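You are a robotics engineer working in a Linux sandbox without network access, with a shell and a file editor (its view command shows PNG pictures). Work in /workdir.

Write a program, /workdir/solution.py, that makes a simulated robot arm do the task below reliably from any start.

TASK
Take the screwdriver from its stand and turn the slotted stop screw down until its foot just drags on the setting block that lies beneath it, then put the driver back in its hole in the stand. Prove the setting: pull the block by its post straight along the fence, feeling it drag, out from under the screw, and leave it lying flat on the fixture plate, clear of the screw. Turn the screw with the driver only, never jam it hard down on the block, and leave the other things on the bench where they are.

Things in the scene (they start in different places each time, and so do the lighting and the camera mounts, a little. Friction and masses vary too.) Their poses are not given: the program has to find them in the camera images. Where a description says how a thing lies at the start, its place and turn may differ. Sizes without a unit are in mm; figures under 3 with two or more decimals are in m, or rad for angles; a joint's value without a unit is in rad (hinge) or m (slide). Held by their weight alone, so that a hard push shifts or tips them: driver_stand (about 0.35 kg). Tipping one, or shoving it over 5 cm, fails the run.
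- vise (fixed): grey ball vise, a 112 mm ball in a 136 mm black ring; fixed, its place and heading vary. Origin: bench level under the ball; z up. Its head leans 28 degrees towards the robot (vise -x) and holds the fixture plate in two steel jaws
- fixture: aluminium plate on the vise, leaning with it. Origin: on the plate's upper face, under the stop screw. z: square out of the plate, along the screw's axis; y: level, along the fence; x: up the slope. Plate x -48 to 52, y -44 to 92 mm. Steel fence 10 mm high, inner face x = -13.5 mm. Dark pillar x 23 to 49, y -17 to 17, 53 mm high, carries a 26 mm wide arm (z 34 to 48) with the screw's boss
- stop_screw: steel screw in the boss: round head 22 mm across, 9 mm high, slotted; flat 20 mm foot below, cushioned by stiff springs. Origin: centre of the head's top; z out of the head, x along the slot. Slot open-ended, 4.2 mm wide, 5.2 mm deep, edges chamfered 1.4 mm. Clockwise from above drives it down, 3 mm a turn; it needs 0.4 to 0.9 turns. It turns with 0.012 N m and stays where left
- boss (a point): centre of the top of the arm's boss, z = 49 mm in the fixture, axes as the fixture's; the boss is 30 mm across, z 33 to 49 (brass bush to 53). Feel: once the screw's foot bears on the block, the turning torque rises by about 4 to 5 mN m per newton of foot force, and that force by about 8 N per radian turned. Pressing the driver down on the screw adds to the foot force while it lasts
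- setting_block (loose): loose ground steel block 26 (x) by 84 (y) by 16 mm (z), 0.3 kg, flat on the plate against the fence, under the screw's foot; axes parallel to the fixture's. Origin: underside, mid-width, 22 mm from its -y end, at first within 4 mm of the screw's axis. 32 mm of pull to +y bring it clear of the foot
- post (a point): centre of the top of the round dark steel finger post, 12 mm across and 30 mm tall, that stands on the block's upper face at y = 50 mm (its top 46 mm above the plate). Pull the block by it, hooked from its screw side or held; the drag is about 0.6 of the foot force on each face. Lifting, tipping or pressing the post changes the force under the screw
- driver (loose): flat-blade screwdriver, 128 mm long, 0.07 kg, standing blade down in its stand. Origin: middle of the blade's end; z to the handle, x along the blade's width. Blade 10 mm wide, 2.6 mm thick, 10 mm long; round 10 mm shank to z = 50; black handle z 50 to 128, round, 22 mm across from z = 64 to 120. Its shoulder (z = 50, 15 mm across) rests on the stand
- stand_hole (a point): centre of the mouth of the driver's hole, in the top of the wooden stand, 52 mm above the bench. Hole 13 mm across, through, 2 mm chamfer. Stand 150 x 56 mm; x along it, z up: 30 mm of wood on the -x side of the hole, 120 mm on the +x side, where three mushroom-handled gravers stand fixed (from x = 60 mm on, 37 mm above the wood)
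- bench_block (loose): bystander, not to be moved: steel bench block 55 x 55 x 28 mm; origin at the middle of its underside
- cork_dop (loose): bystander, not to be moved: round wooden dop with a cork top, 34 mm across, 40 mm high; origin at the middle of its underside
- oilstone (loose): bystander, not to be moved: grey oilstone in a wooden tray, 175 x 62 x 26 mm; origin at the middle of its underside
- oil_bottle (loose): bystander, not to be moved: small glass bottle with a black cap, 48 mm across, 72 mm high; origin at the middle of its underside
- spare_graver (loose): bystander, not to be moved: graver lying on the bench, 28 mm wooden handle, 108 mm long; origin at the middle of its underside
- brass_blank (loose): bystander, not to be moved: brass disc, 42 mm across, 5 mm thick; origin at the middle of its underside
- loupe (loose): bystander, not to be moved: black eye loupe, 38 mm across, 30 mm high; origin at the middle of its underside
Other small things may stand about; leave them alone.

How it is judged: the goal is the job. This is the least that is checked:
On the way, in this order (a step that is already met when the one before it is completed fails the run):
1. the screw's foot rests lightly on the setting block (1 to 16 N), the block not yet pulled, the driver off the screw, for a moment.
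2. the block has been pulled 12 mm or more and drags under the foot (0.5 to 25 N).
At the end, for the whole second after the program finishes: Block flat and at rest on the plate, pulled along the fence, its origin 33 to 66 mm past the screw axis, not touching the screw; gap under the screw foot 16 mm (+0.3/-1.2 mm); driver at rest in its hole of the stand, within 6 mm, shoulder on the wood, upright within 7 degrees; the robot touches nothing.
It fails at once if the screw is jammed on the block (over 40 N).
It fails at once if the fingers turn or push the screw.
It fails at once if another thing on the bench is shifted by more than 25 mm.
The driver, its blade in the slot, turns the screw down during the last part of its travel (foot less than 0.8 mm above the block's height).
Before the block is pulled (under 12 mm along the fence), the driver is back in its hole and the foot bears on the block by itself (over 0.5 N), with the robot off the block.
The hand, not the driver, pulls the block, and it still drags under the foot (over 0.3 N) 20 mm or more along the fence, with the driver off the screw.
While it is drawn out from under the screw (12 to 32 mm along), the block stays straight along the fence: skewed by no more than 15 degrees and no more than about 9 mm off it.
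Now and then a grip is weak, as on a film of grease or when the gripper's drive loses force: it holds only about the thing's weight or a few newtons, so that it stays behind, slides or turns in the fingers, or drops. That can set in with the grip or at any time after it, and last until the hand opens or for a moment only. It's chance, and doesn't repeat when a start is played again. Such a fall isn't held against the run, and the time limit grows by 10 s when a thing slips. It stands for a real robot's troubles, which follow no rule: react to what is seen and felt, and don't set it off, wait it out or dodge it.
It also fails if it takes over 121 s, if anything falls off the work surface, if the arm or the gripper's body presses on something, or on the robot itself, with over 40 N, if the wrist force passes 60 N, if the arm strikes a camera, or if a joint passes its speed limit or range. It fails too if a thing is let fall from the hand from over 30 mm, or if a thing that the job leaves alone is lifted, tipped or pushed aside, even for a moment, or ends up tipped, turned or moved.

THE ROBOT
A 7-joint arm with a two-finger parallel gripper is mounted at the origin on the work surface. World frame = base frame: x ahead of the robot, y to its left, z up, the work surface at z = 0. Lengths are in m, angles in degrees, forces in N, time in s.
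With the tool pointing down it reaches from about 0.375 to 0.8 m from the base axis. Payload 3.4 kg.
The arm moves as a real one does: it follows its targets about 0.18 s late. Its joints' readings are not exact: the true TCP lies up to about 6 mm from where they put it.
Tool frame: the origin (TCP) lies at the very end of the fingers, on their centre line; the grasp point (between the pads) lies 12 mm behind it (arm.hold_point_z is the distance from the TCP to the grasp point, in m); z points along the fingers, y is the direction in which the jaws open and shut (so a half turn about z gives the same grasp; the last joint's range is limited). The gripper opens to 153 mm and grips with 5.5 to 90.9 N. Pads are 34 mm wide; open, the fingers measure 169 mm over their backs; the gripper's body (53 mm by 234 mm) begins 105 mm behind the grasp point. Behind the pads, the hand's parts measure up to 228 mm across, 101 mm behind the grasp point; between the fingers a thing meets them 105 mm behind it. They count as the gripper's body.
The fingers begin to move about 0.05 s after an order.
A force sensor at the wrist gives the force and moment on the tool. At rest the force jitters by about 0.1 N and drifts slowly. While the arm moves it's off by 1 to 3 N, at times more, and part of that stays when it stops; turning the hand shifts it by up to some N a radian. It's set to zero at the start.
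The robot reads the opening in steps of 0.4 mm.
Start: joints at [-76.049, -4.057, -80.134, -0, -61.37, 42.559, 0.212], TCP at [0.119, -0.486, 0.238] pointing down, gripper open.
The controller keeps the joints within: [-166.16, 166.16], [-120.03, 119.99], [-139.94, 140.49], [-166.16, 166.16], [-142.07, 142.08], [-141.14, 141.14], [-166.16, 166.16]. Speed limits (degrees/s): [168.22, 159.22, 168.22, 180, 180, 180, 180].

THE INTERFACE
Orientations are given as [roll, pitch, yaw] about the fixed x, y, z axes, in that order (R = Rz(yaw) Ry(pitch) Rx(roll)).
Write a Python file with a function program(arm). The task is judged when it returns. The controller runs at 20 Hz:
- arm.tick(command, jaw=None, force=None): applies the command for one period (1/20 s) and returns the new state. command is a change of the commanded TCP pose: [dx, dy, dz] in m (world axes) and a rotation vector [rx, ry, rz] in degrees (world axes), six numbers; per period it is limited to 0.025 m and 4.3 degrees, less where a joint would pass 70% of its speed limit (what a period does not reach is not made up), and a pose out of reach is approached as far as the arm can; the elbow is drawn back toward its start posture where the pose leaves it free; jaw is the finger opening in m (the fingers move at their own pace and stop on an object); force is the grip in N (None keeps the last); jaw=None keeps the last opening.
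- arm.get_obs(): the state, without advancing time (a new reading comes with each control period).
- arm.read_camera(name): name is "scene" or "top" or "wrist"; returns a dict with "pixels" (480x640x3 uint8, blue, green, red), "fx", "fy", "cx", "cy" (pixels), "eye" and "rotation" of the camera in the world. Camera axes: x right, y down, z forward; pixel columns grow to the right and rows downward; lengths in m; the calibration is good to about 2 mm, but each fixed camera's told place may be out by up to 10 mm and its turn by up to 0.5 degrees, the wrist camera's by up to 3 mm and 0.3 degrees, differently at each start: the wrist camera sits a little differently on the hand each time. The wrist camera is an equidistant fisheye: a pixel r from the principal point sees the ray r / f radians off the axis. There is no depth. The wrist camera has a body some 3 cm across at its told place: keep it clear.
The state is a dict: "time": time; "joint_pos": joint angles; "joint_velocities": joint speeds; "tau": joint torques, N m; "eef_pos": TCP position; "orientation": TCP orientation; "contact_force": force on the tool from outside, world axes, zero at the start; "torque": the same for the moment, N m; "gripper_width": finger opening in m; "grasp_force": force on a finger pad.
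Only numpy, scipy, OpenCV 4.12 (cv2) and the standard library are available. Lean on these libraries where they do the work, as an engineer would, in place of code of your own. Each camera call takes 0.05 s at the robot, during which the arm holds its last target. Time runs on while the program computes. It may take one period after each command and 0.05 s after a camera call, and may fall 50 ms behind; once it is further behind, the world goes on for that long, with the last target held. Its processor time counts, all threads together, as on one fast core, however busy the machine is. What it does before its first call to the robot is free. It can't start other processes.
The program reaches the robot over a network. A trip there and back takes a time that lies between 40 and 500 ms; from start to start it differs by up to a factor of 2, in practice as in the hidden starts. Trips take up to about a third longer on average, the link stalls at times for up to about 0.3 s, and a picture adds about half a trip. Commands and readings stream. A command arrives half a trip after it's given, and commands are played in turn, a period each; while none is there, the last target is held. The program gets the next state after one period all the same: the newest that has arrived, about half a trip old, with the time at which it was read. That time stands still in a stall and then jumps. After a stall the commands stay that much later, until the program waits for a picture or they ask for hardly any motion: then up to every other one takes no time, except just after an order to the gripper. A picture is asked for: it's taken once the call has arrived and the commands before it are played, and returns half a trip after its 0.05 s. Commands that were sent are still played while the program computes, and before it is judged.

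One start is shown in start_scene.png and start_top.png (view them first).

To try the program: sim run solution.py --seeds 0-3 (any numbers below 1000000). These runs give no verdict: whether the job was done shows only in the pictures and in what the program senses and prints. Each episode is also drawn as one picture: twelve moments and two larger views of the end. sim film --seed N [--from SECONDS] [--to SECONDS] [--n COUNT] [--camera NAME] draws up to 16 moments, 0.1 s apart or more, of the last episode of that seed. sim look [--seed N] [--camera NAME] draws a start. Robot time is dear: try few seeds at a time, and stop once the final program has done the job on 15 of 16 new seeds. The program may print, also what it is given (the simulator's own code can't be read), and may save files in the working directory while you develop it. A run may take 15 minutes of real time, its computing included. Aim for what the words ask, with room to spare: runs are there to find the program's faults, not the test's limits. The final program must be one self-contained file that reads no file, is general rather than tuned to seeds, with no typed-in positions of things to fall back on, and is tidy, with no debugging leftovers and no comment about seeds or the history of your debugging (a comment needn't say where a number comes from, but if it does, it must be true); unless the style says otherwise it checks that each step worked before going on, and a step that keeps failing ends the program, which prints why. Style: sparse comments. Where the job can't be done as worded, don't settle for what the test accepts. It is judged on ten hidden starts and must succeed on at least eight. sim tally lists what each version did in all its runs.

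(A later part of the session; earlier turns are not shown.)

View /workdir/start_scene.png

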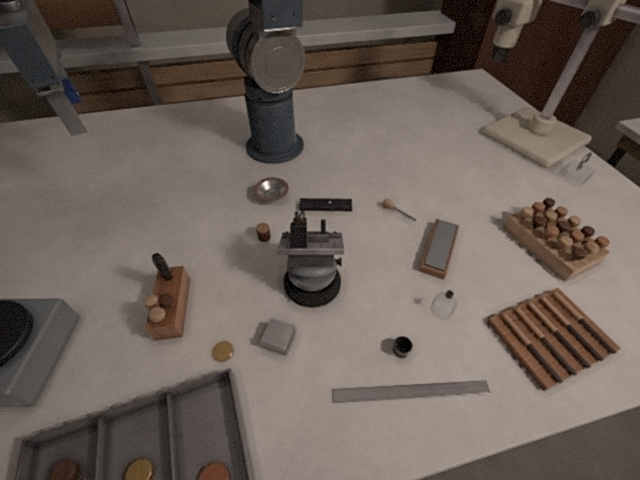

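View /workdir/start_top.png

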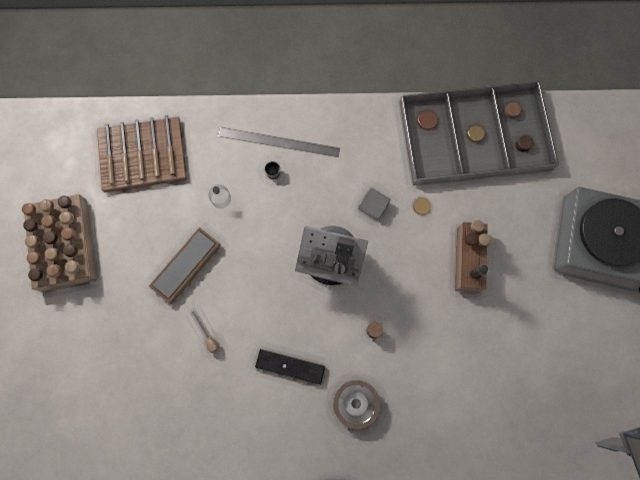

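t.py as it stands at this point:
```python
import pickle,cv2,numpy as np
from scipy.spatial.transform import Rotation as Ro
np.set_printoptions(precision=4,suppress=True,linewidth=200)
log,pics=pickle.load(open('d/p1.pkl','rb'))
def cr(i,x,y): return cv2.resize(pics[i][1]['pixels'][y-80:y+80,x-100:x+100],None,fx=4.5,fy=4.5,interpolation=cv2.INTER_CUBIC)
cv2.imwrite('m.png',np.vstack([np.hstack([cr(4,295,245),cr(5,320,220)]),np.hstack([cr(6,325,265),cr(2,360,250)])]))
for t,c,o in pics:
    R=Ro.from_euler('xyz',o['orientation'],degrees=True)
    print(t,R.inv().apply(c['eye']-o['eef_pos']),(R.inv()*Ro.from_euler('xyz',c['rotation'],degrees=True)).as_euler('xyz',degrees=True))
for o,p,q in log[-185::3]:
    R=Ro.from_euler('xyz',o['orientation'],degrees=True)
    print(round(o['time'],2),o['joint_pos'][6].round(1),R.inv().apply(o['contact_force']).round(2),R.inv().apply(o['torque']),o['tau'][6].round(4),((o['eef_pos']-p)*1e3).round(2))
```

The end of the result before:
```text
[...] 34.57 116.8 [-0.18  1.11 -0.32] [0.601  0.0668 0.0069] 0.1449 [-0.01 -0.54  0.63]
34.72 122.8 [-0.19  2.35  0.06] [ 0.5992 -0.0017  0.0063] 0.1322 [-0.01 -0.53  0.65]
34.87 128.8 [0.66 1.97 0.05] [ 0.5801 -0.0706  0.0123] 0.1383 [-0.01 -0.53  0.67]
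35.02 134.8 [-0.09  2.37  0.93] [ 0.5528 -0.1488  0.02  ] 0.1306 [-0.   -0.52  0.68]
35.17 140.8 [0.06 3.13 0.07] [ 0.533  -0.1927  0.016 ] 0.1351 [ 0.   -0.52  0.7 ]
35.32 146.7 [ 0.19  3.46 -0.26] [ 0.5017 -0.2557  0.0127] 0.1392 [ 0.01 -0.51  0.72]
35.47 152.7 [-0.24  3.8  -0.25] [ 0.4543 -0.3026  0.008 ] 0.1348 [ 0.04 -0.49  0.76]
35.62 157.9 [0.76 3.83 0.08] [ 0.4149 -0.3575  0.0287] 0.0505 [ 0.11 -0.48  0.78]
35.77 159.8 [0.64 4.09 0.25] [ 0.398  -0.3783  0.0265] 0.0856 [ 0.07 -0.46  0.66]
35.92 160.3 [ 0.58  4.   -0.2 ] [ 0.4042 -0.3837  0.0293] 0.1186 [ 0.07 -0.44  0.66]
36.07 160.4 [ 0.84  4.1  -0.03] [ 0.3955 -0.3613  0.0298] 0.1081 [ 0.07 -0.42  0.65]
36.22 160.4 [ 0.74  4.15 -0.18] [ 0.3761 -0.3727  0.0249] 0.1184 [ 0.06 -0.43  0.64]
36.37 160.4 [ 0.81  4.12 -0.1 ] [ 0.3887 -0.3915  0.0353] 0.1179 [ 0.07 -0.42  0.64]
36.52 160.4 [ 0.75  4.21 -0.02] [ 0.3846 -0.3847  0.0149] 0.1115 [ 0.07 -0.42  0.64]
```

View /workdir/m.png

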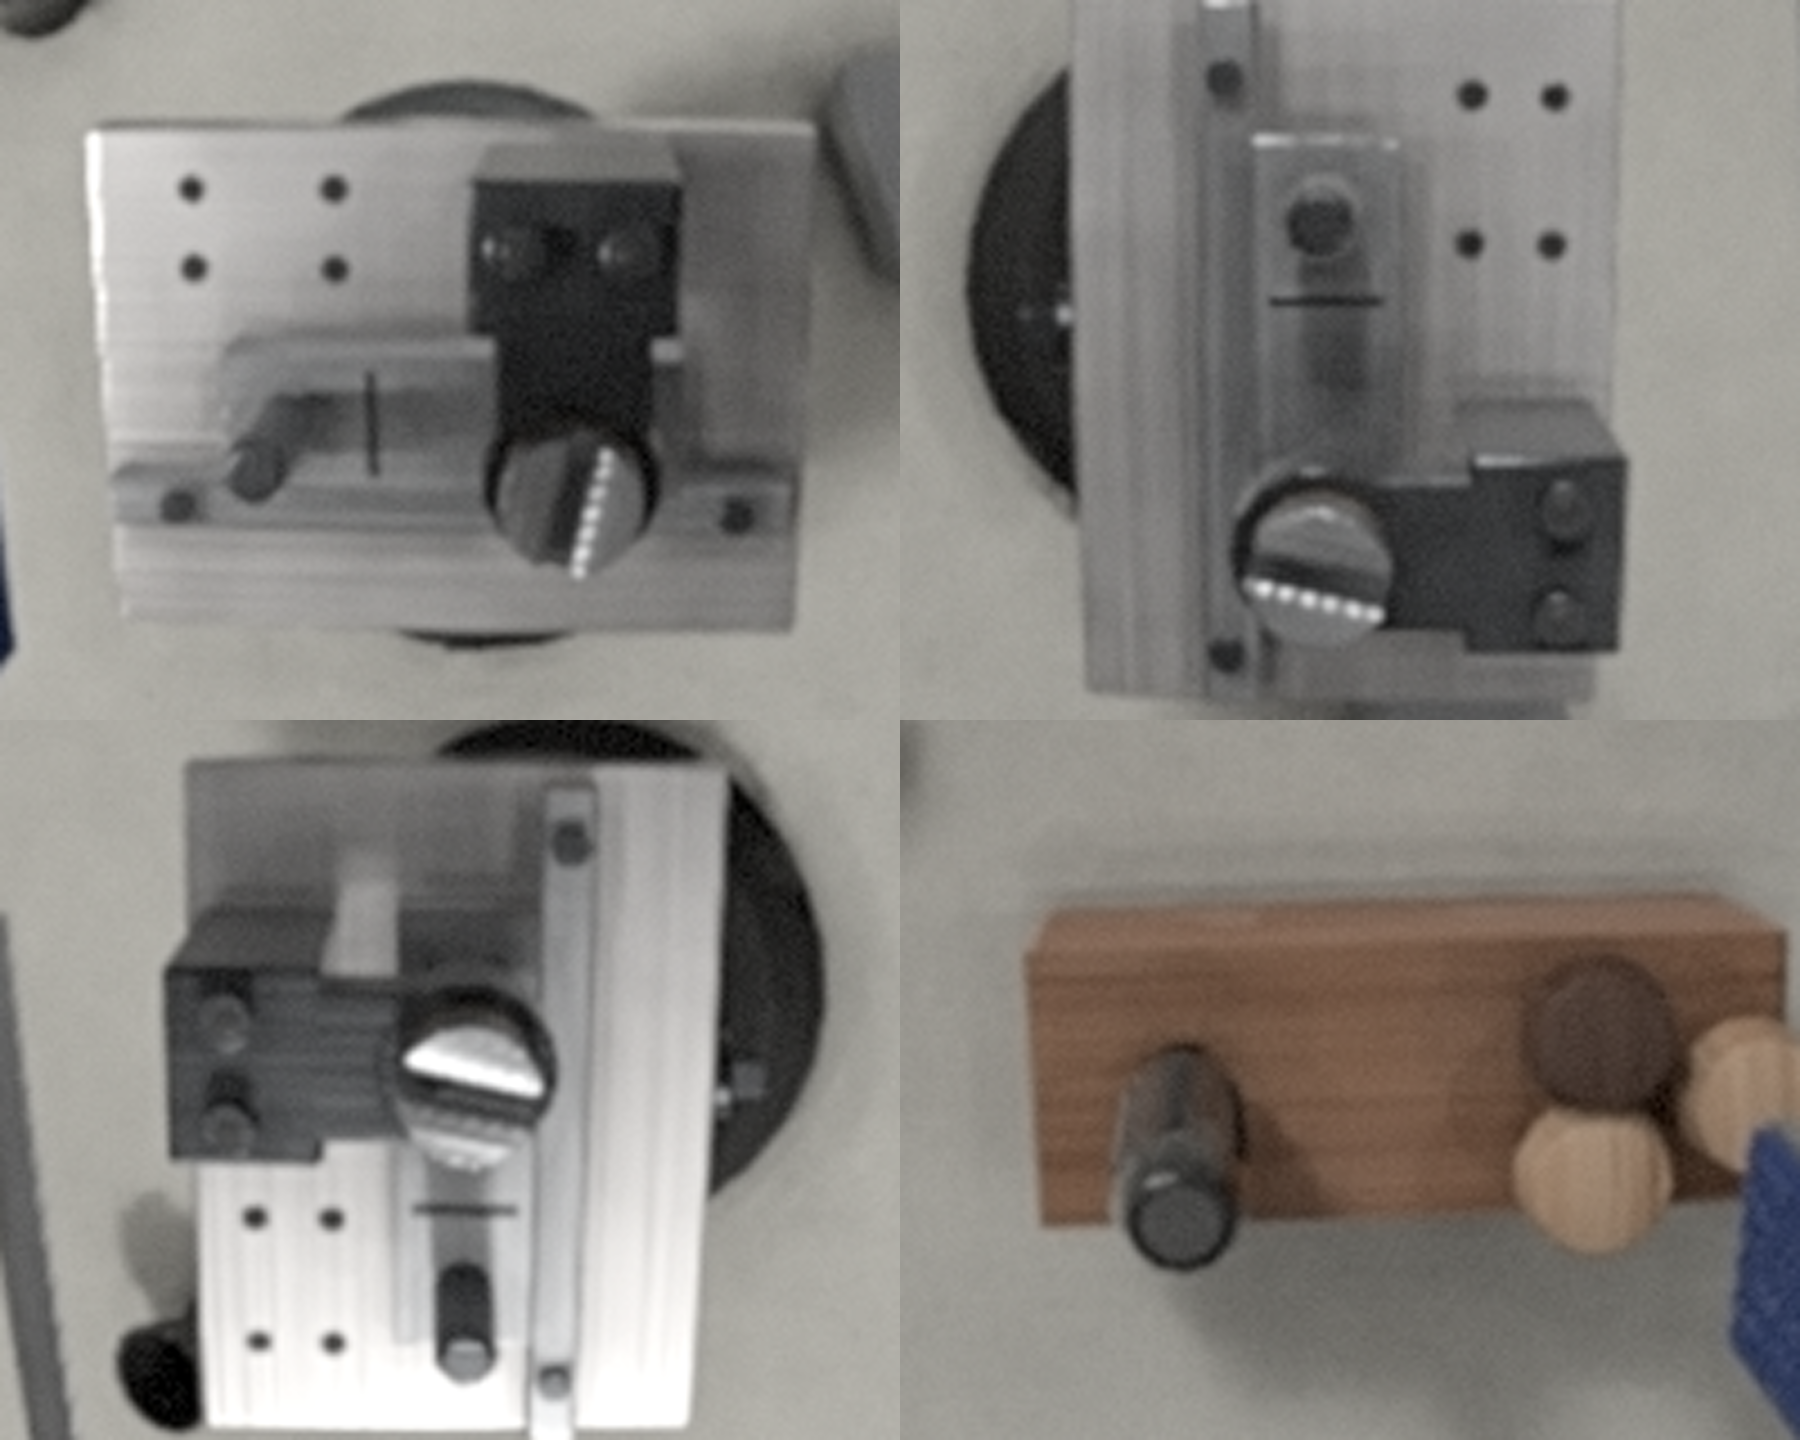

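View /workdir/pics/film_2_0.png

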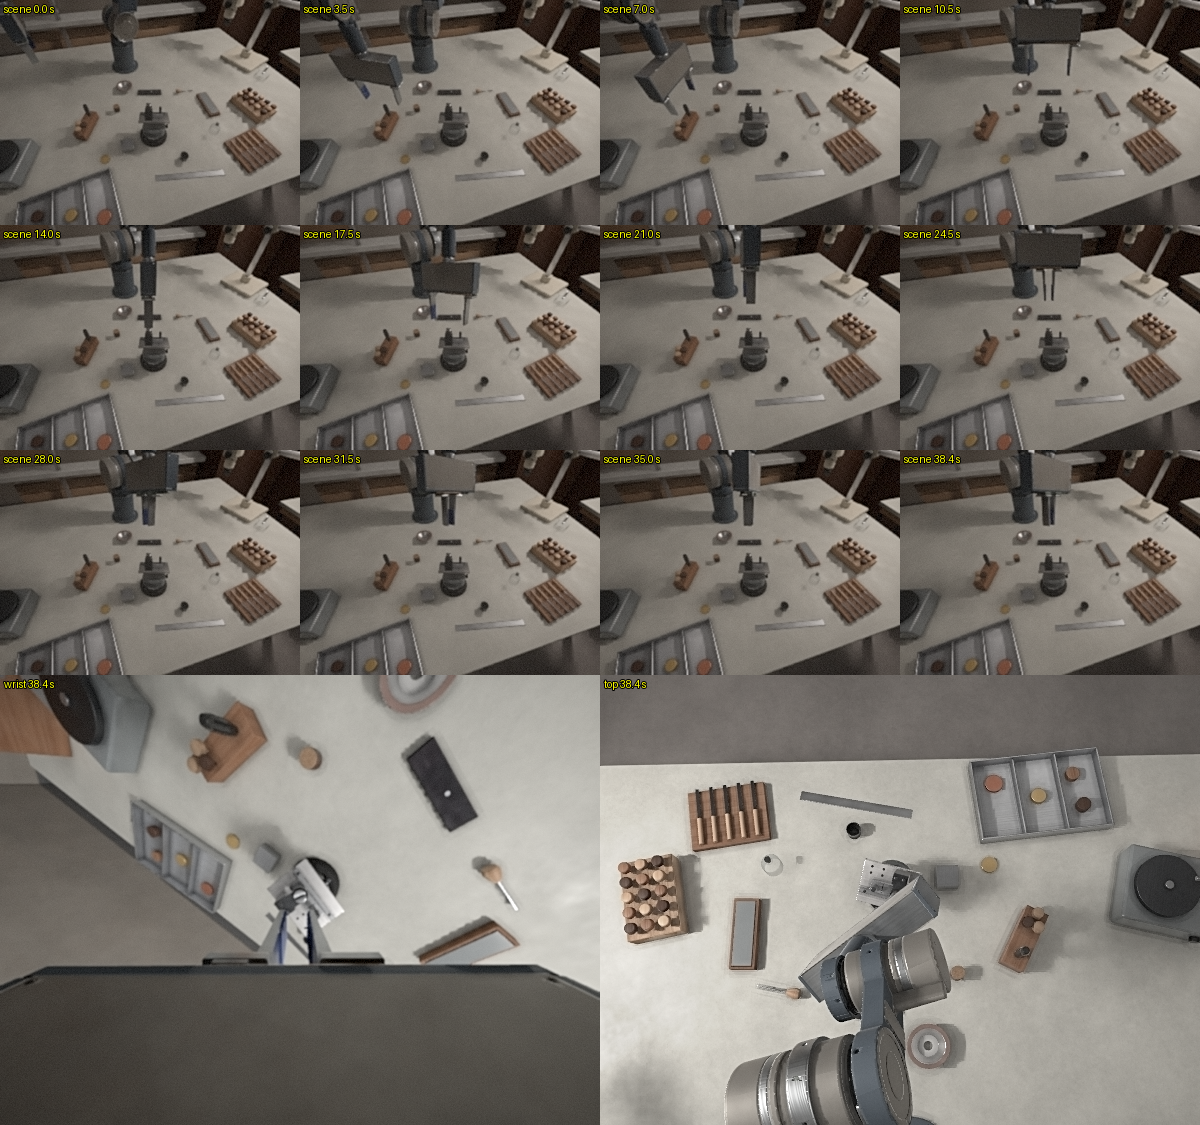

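```bash
cd /workdir; cat > t.py <<'E'
import pickle,cv2,numpy as np
from scipy.spatial.transform import Rotation as Ro
from scipy.optimize import least_squares
np.set_printoptions(precision=3,suppress=True,linewidth=200)
log,pics=pickle.load(open('d/p1.pkl','rb'))
def cam(c,m=np.zeros(6)):
    R=Ro.from_euler('xyz',c['rotation'],degrees=True)
    return c['eye']+R.apply(m[:3]*1e-3),R*Ro.from_rotvec(m[3:],degrees=True)
def proj(c,P,m=np.zeros(6)):
    e,R=cam(c,m);q=R.inv().apply(P-e);r=np.hypot(q[...,0],q[...,1]);k=np.arctan2(r,q[...,2])/r
    return np.stack([c['cx']+c['fx']*k*q[...,0],c['cy']+c['fy']*k*q[...,1]],-1)
def z(i,x,y,ox,oy,pts): return [np.array([x-100+(p[0]-ox+.5)/4.5-.5,y-80+(p[1]-oy+.5)/4.5-.5]) for p in pts]
O={4:z(4,295,245,0,0,[(190,188),(333,188),(193,268),(335,268),(178,506),(737,516),(572,497),(256,477),(480,182),(680,182)]),
5:z(5,320,220,900,0,[(1554,97),(1551,244),(1472,95),(1469,243),(1224,77),(1226,655),(1319,574),(1318,224),(1628,458),(1618,652)]),
6:z(6,325,265,0,720,[(258,1341),(254,1217),(333,1342),(331,1218),(553,1380),(568,839),(472,1095),(465,1358),(172,1160),(167,968)])}
def blob(c,p):
    g=cv2.cvtColor(c['pixels'],6).astype(np.float32);b=cv2.GaussianBlur(g,(0,0),3.5)-cv2.GaussianBlur(g,(0,0),1.3)
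    for _ in range(4):
        w=np.maximum(cv2.getRectSubPix(b,(7,7),tuple(map(float,p))),0)**2;k=np.arange(7)-3
        p=p+[w.sum(0)@k/w.sum(),w.sum(1)@k/w.sum()]
    return p
for i in O:
    for j in range(6):O[i][j]=blob(pics[i][1],O[i][j])
def res(x):
    m=x[:6];P=x[6:].reshape(-1,3)
    return np.r_[np.concatenate([(proj(pics[i][1],P,m)-np.array(O[i])).ravel() for i in O]),m[:3]/2*.3,m[3:]/.2*.3]
r=least_squares(res,np.r_[np.zeros(6),np.tile([.6,0,.15],10)],x_scale=np.r_[np.ones(6),np.ones(30)*1e-3]);m=r.x[:6];P=r.x[6:].reshape(-1,3)
print(m,r.fun.std());print(P)
y=P[4]-P[5];h=np.degrees(np.arctan2(-y[0],y[1]));print(h)
F=Ro.from_euler('xyz',[0,-28,h],degrees=True);Q=F.inv().apply(P-P[6])*1e3;Q[:,2]-=Q[:4,2].mean();print(Q)
# driver
o={1:np.array([331.,267.5]),2:z(2,360,250,900,720,[(1182,1216)])[0]}
r=least_squares(lambda p:np.concatenate([proj(pics[i][1],p,m)-o[i] for i in o]),[.46,-.26,.13]);print(r.x*1e3,r.fun,P[6]*1e3)
pickle.dump((m,P,h),open('d/ba.pkl','wb'))
E
python3 t.py
```

```text
[-3.81   0.01   0.022  0.046  0.529  0.194] 0.3217439774025741
[[ 0.655  0.069  0.149]
 [ 0.648  0.043  0.149]
 [ 0.643  0.072  0.142]
 [ 0.635  0.047  0.142]
 [ 0.603  0.087  0.13 ]
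 [ 0.572 -0.012  0.13 ]
 [ 0.576  0.019  0.18 ]
 [ 0.595  0.066  0.169]
 [ 0.625  0.02   0.193]
 [ 0.616 -0.011  0.193]]
-17.15452236016323
[[ 39.471  71.059  -0.038]
 [ 39.573  44.412  -0.1  ]
 [ 24.726  71.015   0.065]
 [ 24.784  44.381   0.072]
 [-18.891  73.409   9.034]
 [-18.532 -30.538   9.71 ]
 [  0.      0.     56.27 ]
 [ -0.872  51.295  44.313]
 [ 47.511  15.401  45.566]
 [ 47.644 -16.079  45.411]]
[ 459.651 -269.191  132.43 ] [ 0.527  0.574  0.545 -0.562] [575.73   18.704 180.117]
```

```bash
cd /workdir; cat > base.py <<'E'
import numpy as np, pickle, time
from scipy.spatial.transform import Rotation as Ro
def rot(e): return Ro.from_euler('xyz',e,degrees=True)
def program(arm):
    np.set_printoptions(precision=3,suppress=True,linewidth=200)
    o=arm.get_obs(); S=dict(p=o['eef_pos'].copy(),R=rot(o['orientation']))
    log=[];pics=[]
    def tick(p,R,**k):
        o=arm.tick(np.r_[p-S['p'],(R*S['R'].inv()).as_rotvec(degrees=True)],**k); S['p']=p;S['R']=R
        log.append((dict(o),p,R.as_quat())); return o
    def move(p,R,v=.35,w=90):
        p=np.array(p,float);p0,R0=S['p'],S['R'];rv=(R*R0.inv()).as_rotvec()
        n=int(max(np.linalg.norm(p-p0)/v,np.degrees(np.linalg.norm(rv))/min(w,55),.3)*1.5*20)+1
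        for i in range(1,n+1):
            s=i/n;s=s*s*(3-2*s);tick(p0+s*(p-p0),Ro.from_rotvec(rv*s)*R0)
    def wait(n,**k):
        for _ in range(n): tick(S['p'],S['R'],**k)
    def pic(tag,cam='wrist',n=8):
        wait(n);c=arm.read_camera(cam);wait(1);o=arm.get_obs();pics.append((tag,c,dict(o)))
        print(tag,len(log),round(o['time'],2),o['joint_pos'].round(1),o['contact_force'],o['gripper_width'],o['grasp_force'])
E
cp base.py p2.py; cat >> p2.py <<'E'
    d=np.array([.4597,-.2692,0]);R=rot([180,0,150])
    move(d+[0,0,.15],R);pic('d0');wait(1,jaw=.05)
    move(d+[0,0,.078],R,v=.1);pic('d1');wait(15,jaw=0,force=50);pic('d2')
    move(d+[0,0,.16],R,v=.1);pic('d3');move(d+[0,0,.25],R);pic('d4')
    F=rot([0,-28,-17.2]);z=F.apply([0,0,1]);s=np.array([.5757,.0187,.183])
    T=lambda a:F*rot([180,0,180+a])
    G=lambda a:rot([0,-45,-10])*rot([180,0,180+a])
    move([.73,-.07,.53],G(0));pic('s0','scene')
    for a in (45,90,135):
        move(S['p'],G(a));pic('s%d'%a,'scene')
    move(s+z*.13,T(0));pic('f0')
    move(s+z*.09,T(0));pic('f1')
    f0=np.mean([l[0]['contact_force'] for l in log[-5:]],0)
    for i in range(120):
        o=tick(S['p']-z*.0002,S['R'])
        if (o['contact_force']-f0)@z>4:break
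    pic('touch')
    for l in log[-30:]: print(round(l[0]['time'],2),F.inv().apply(l[1]-s)*1e3,F.inv().apply(l[0]['eef_pos']-s)*1e3,F.inv().apply(l[0]['contact_force']-f0))
    move(s+z*.09,T(0));move(s+z*.09,T(90));pic('f2')
    pickle.dump((log,pics),open('d/p2.pkl','wb'))
E
sim run p2.py --seeds 0; cat > v.py <<'E'
import pickle,cv2,numpy as np,sys
log,pics=pickle.load(open(sys.argv[1],'rb'))
I=[p[1]['pixels'] for p in pics]
while len(I)%3:I.append(I[0]*0)
cv2.imwrite('m.png',np.vstack([np.hstack(I[i:i+3]) for i in range(0,len(I),3)]))
E
python3 v.py d/p2.pkl
```

View /workdir/m.png

```text
seed 0: ran (35.95 s)
  peaks (forces smoothed over 0.04 s; joint_speed as a share of its limit): {'wrist_N': 13.97, 'joint_speed': 0.35}
  printed:
    d0 45 2.49 [-30.2   1.8 -84.7  -0.  -56.7  36.7  -0.2] [-3.171 -0.638 -0.443] 0.153 0.0
    d1 77 4.42 [-30.2   4.1 -90.7  -0.  -54.   31.   -0.2] [-3.045 -0.363 -0.162] 0.05004 0.0
    d2 101 5.96 [-30.2   4.1 -90.7  -0.  -54.   31.   -0.2] [-3.632  0.141  2.551] 0.021240000000000002 49.99971494078636
    d3 135 8.0 [-30.2   1.7 -83.8  -0.  -57.   37.5  -0.2] [-2.775 -0.384 -0.794] 0.021240000000000002 50.00044673681259
    d4 154 9.28 [-30.2   1.4 -74.1  -0.  -58.9  45.7  -0.2] [-2.877 -0.629 -0.439] 0.021240000000000002 49.99921040609479
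    s0 201 11.97 [ -1.4  -8.3 -67.8  -6.3 -46.2  29.7   7.6] [-2.394 -1.616 -3.145] 0.021240000000000002 49.999744864180684
    s45 235 14.01 [ -1.5  -8.3 -67.8  -6.2 -46.1  29.7 -37.4] [-3.228 -4.376 -2.984] 0.021240000000000002 49.99585588462651
    s90 269 16.04 [ -1.5  -8.3 -67.7  -6.1 -46.1  29.8 -82.5] [-2.013 -6.623 -1.715] 0.021240000000000002 49.994405563920736
    s135 303 18.08 [  -1.5   -8.2  -67.6   -6.1  -46.1   29.9 -127.5] [-0.2   -6.952  0.191] 0.021240000000000002 49.99598918482661
    f0 390 22.77 [  20.1  -31.1 -101.3  -16.6  -62.7   24.2   34.9] [-2.818 -1.211 -2.063] 0.021240000000000002 49.999860590323806
    f1 409 24.06 [  18.1  -29.  -104.1  -15.9  -60.8   21.    34.3] [-3.024 -1.232 -2.475] 0.021240000000000002 49.99955456703901
    touch 533 30.68 [  17.   -27.5 -105.3  -15.7  -59.7   19.1   34.1] [-10.778   0.299   9.958] 0.021240000000000002 50.000456096604466
    28.81 [ 0.  0. 71.] [ 0.469 -0.383 73.05 ] [0.355 0.279 0.846]
    28.86 [ 0.   0.  70.8] [ 0.47  -0.384 72.849] [0.216 0.304 0.744]
    28.91 [ 0.   0.  70.6] [ 0.472 -0.385 72.651] [0.221 0.145 0.846]
    28.96 [ 0.   0.  70.4] [ 0.465 -0.383 72.444] [0.306 0.185 0.795]
    29.01 [ 0.   0.  70.2] [ 0.465 -0.38  72.247] [0.442 0.183 0.823]
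    29.06 [ 0.  0. 70.] [ 0.467 -0.384 72.049] [0.254 0.181 0.868]
    29.11 [ 0.   0.  69.8] [ 0.465 -0.382 71.847] [ 0.345 -0.089  0.88 ]
    29.16 [ 0.   0.  69.6] [ 0.468 -0.385 71.649] [ 0.627 -0.18   0.732]
    29.21 [ 0.   0.  69.4] [ 0.466 -0.384 71.449] [ 0.296 -0.174  0.656]
    29.26 [ 0.   0.  69.2] [ 0.466 -0.381 71.247] [ 0.153 -0.021  0.691]
    29.31 [ 0.  0. 69.] [ 0.463 -0.384 71.047] [ 0.239 -0.074  0.863]
    29.36 [ 0.   0.  68.8] [ 0.466 -0.383 70.849] [ 0.338 -0.121  0.772]
    29.41 [ 0.   0.  68.6] [ 0.462 -0.383 70.646] [ 0.344 -0.206  0.826]
    29.46 [ 0.   0.  68.4] [ 0.469 -0.386 70.451] [0.124 0.082 0.722]
    29.51 [ 0.   0.  68.2] [ 0.469 -0.388 70.249] [0.062 0.093 0.649]
    29.56 [ 0.  0. 68.] [ 0.466 -0.383 70.047] [0.026 0.072 0.652]
    29.61 [ 0.   0.  67.8] [ 0.466 -0.382 69.847] [0.011 0.181 0.562]
    29.66 [ 0.   0.  67.6] [ 0.465 -0.385 69.645] [ 0.215 -0.048  0.459]
    29.71 [ 0.   0.  67.4] [ 0.469 -0.38  69.447] [0.262 0.087 0.419]
    29.76 [ 0.   0.  67.2] [ 0.475 -0.383 69.261] [0.168 0.231 2.573]
    29.81 [ 0.  0. 67.] [ 0.527 -0.371 69.153] [-0.113  0.215  4.721]
    29.86 [ 0.  0. 67.] [ 0.583 -0.364 69.093] [-0.215  0.061  5.783]
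    29.91 [ 0.  0. 67.] [ 0.666 -0.349 69.027] [-0.548 -0.1    7.009]
    29.96 [ 0.  0. 67.] [ 0.764 -0.335 68.942] [-0.574 -0.235  9.208]
    30.01 [ 0.  0. 67.] [ 0.848 -0.327 68.85 ] [-0.618 -0.44  11.101]
    30.06 [ 0.  0. 67.] [ 0.937 -0.317 68.783] [-0.686 -0.617 12.558]
    30.11 [ 0.  0. 67.] [ 1.022 -0.311 68.724] [-0.857 -0.917 13.753]
    30.15 [ 0.  0. 67.] [ 1.072 -0.306 68.683] [-0.913 -0.886 14.553]
    30.15 [ 0.  0. 67.] [ 1.072 -0.306 68.683] [-0.913 -0.886 14.553]
    30.68 [ 0.  0. 67.] [ 1.159 -0.295 68.627] [-1.02  -0.862 15.05 ]
    f2 602 34.46 [  18.   -28.6 -103.5  -15.8  -61.8   20.   -55.8] [-2.659 -6.476 -1.252] 0.021240000000000002 49.996252208948135
seed 0 drawn, picture: /workdir/pics/film_3_0.png
1 run
```

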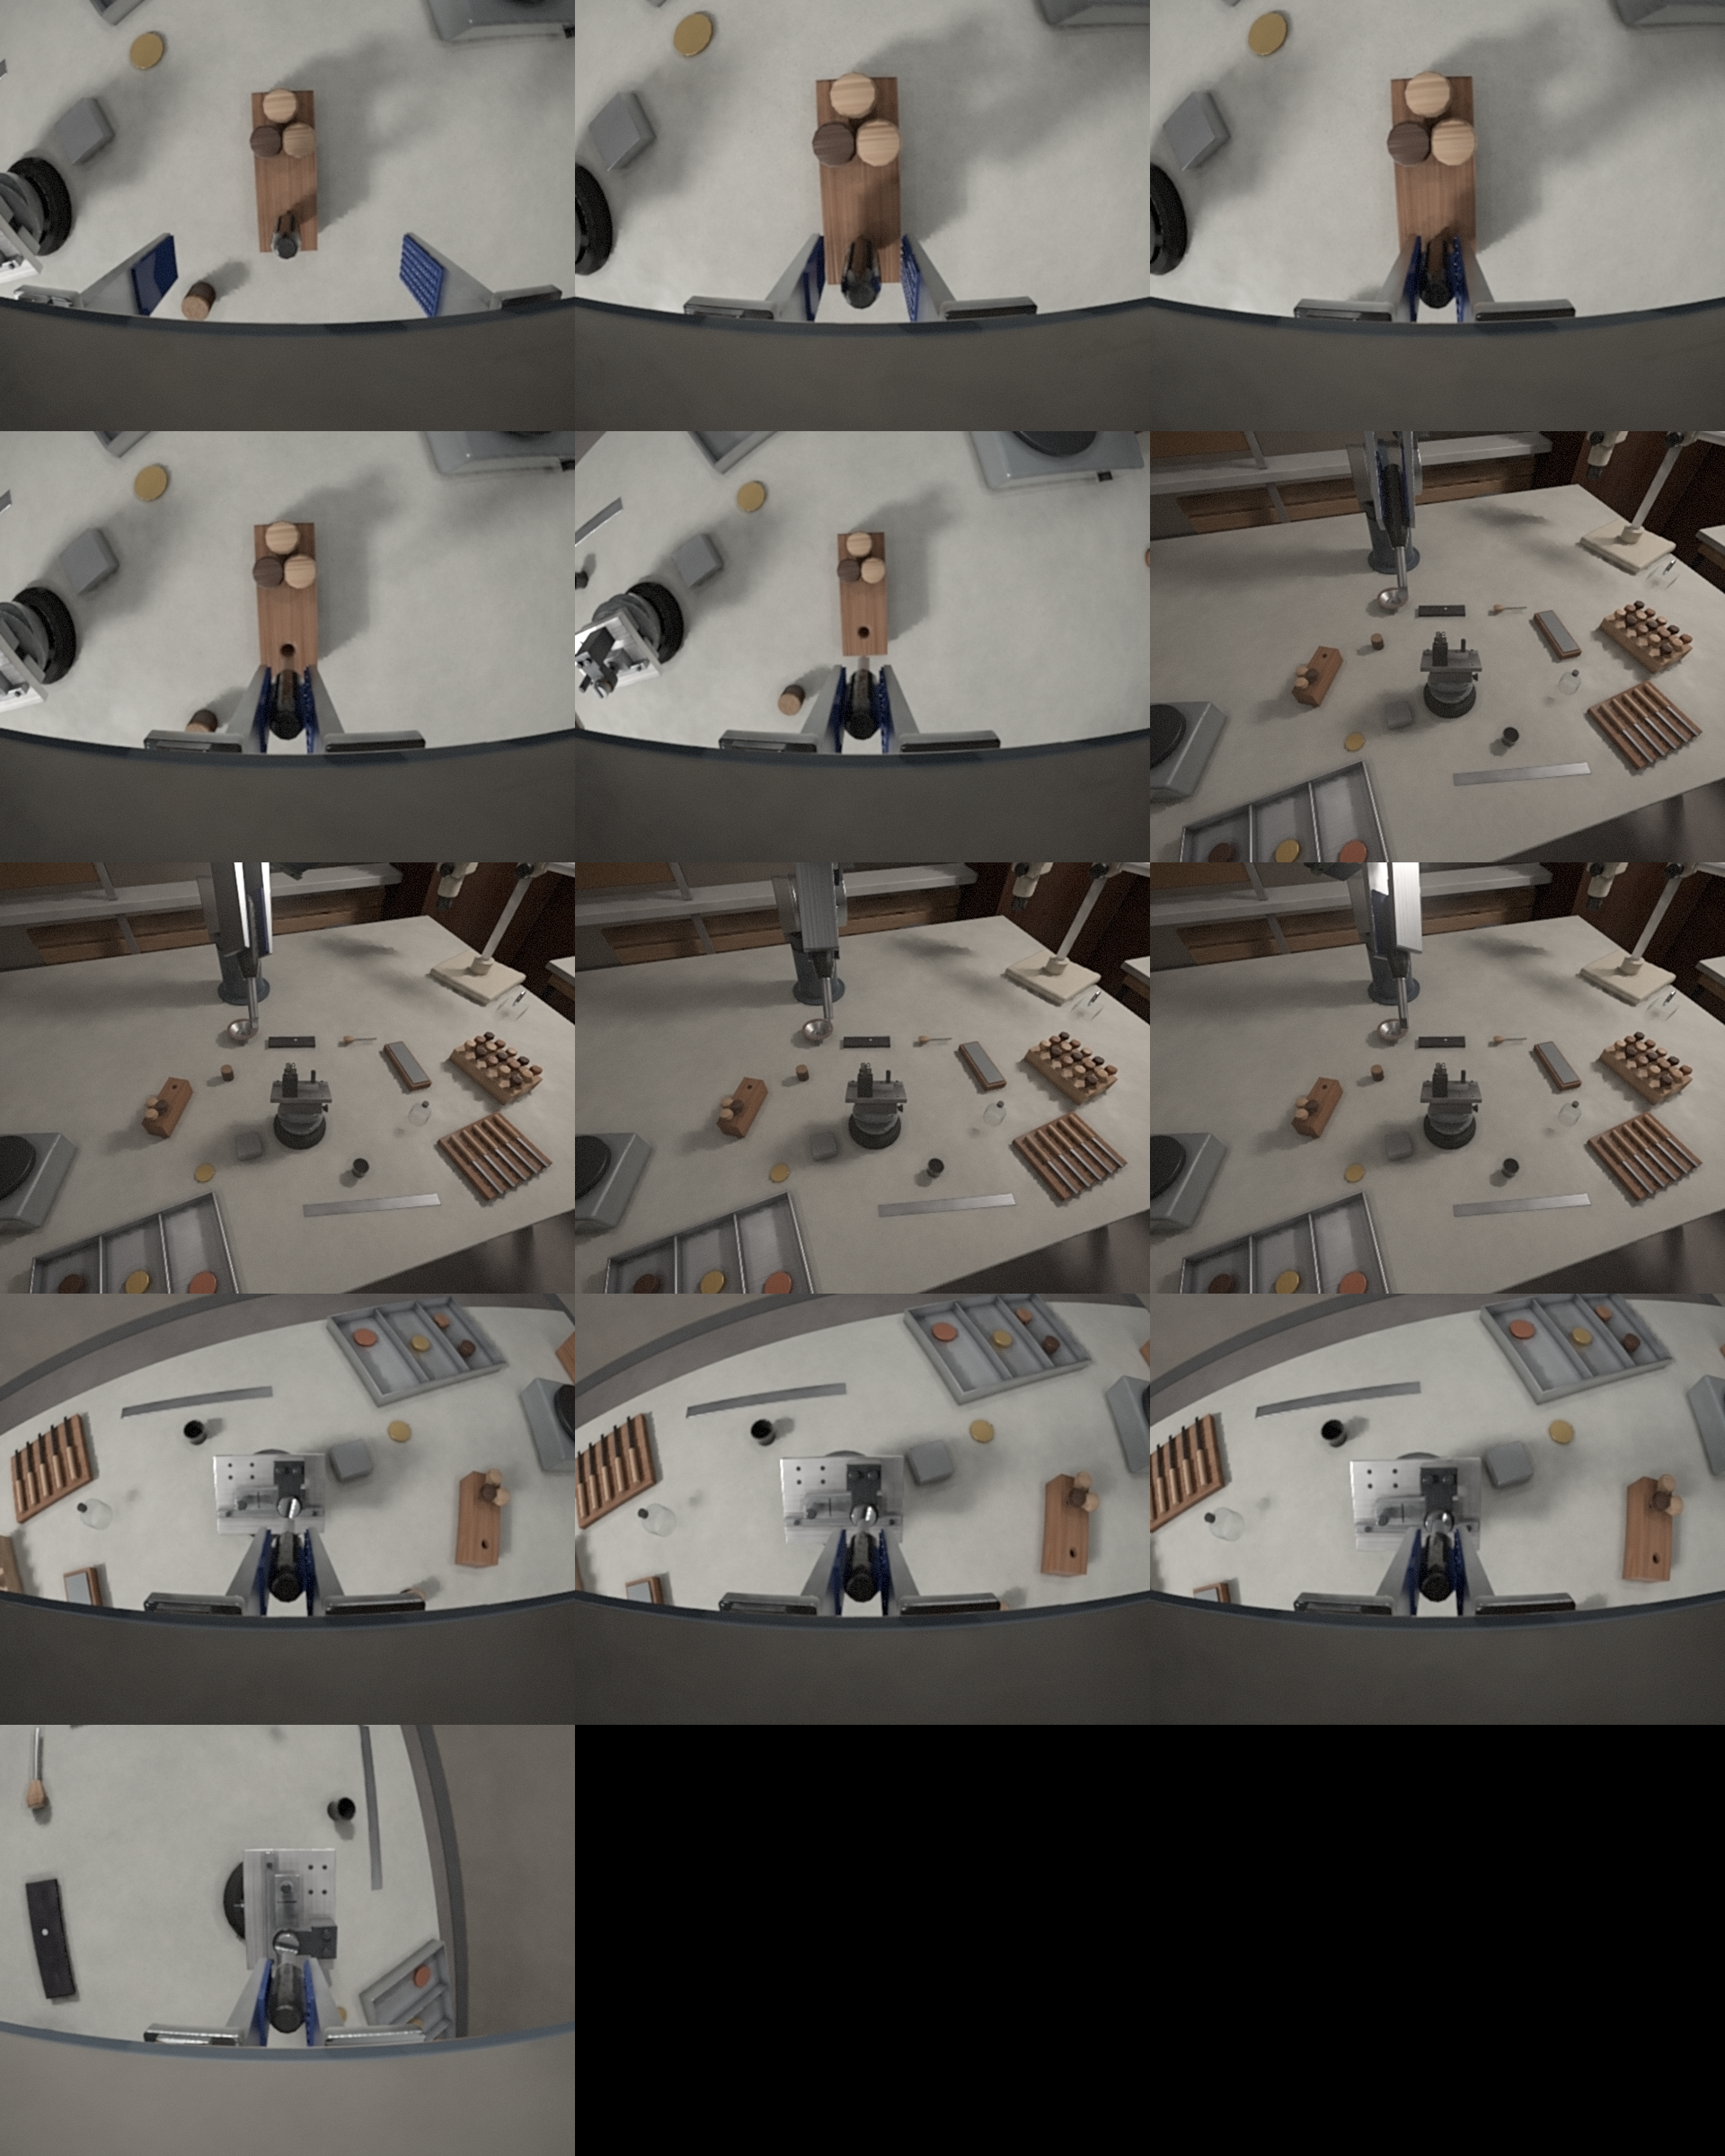

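```bash
cd /workdir; cat > t.py <<'E'
import pickle,cv2,numpy as np
log,pics=pickle.load(open('d/p2.pkl','rb'))
def cr(i,x,y): return cv2.resize(cv2.convertScaleAbs(pics[i][1]['pixels'][y-45:y+45,x-30:x+30],alpha=1.8 if pics[i][0][0]=='s' else 1.2),None,fx=7,fy=7,interpolation=cv2.INTER_CUBIC)
cv2.imwrite('m.png',np.vstack([np.hstack([cr(0,320,270),cr(1,320,300),cr(3,320,275),cr(4,320,275)]),np.hstack([cr(i,278,160) for i in (5,6,7,8)]),np.hstack([cr(i,320,260) for i in (9,10,11,12)])]))
E
python3 t.py
```

View /workdir/m.png

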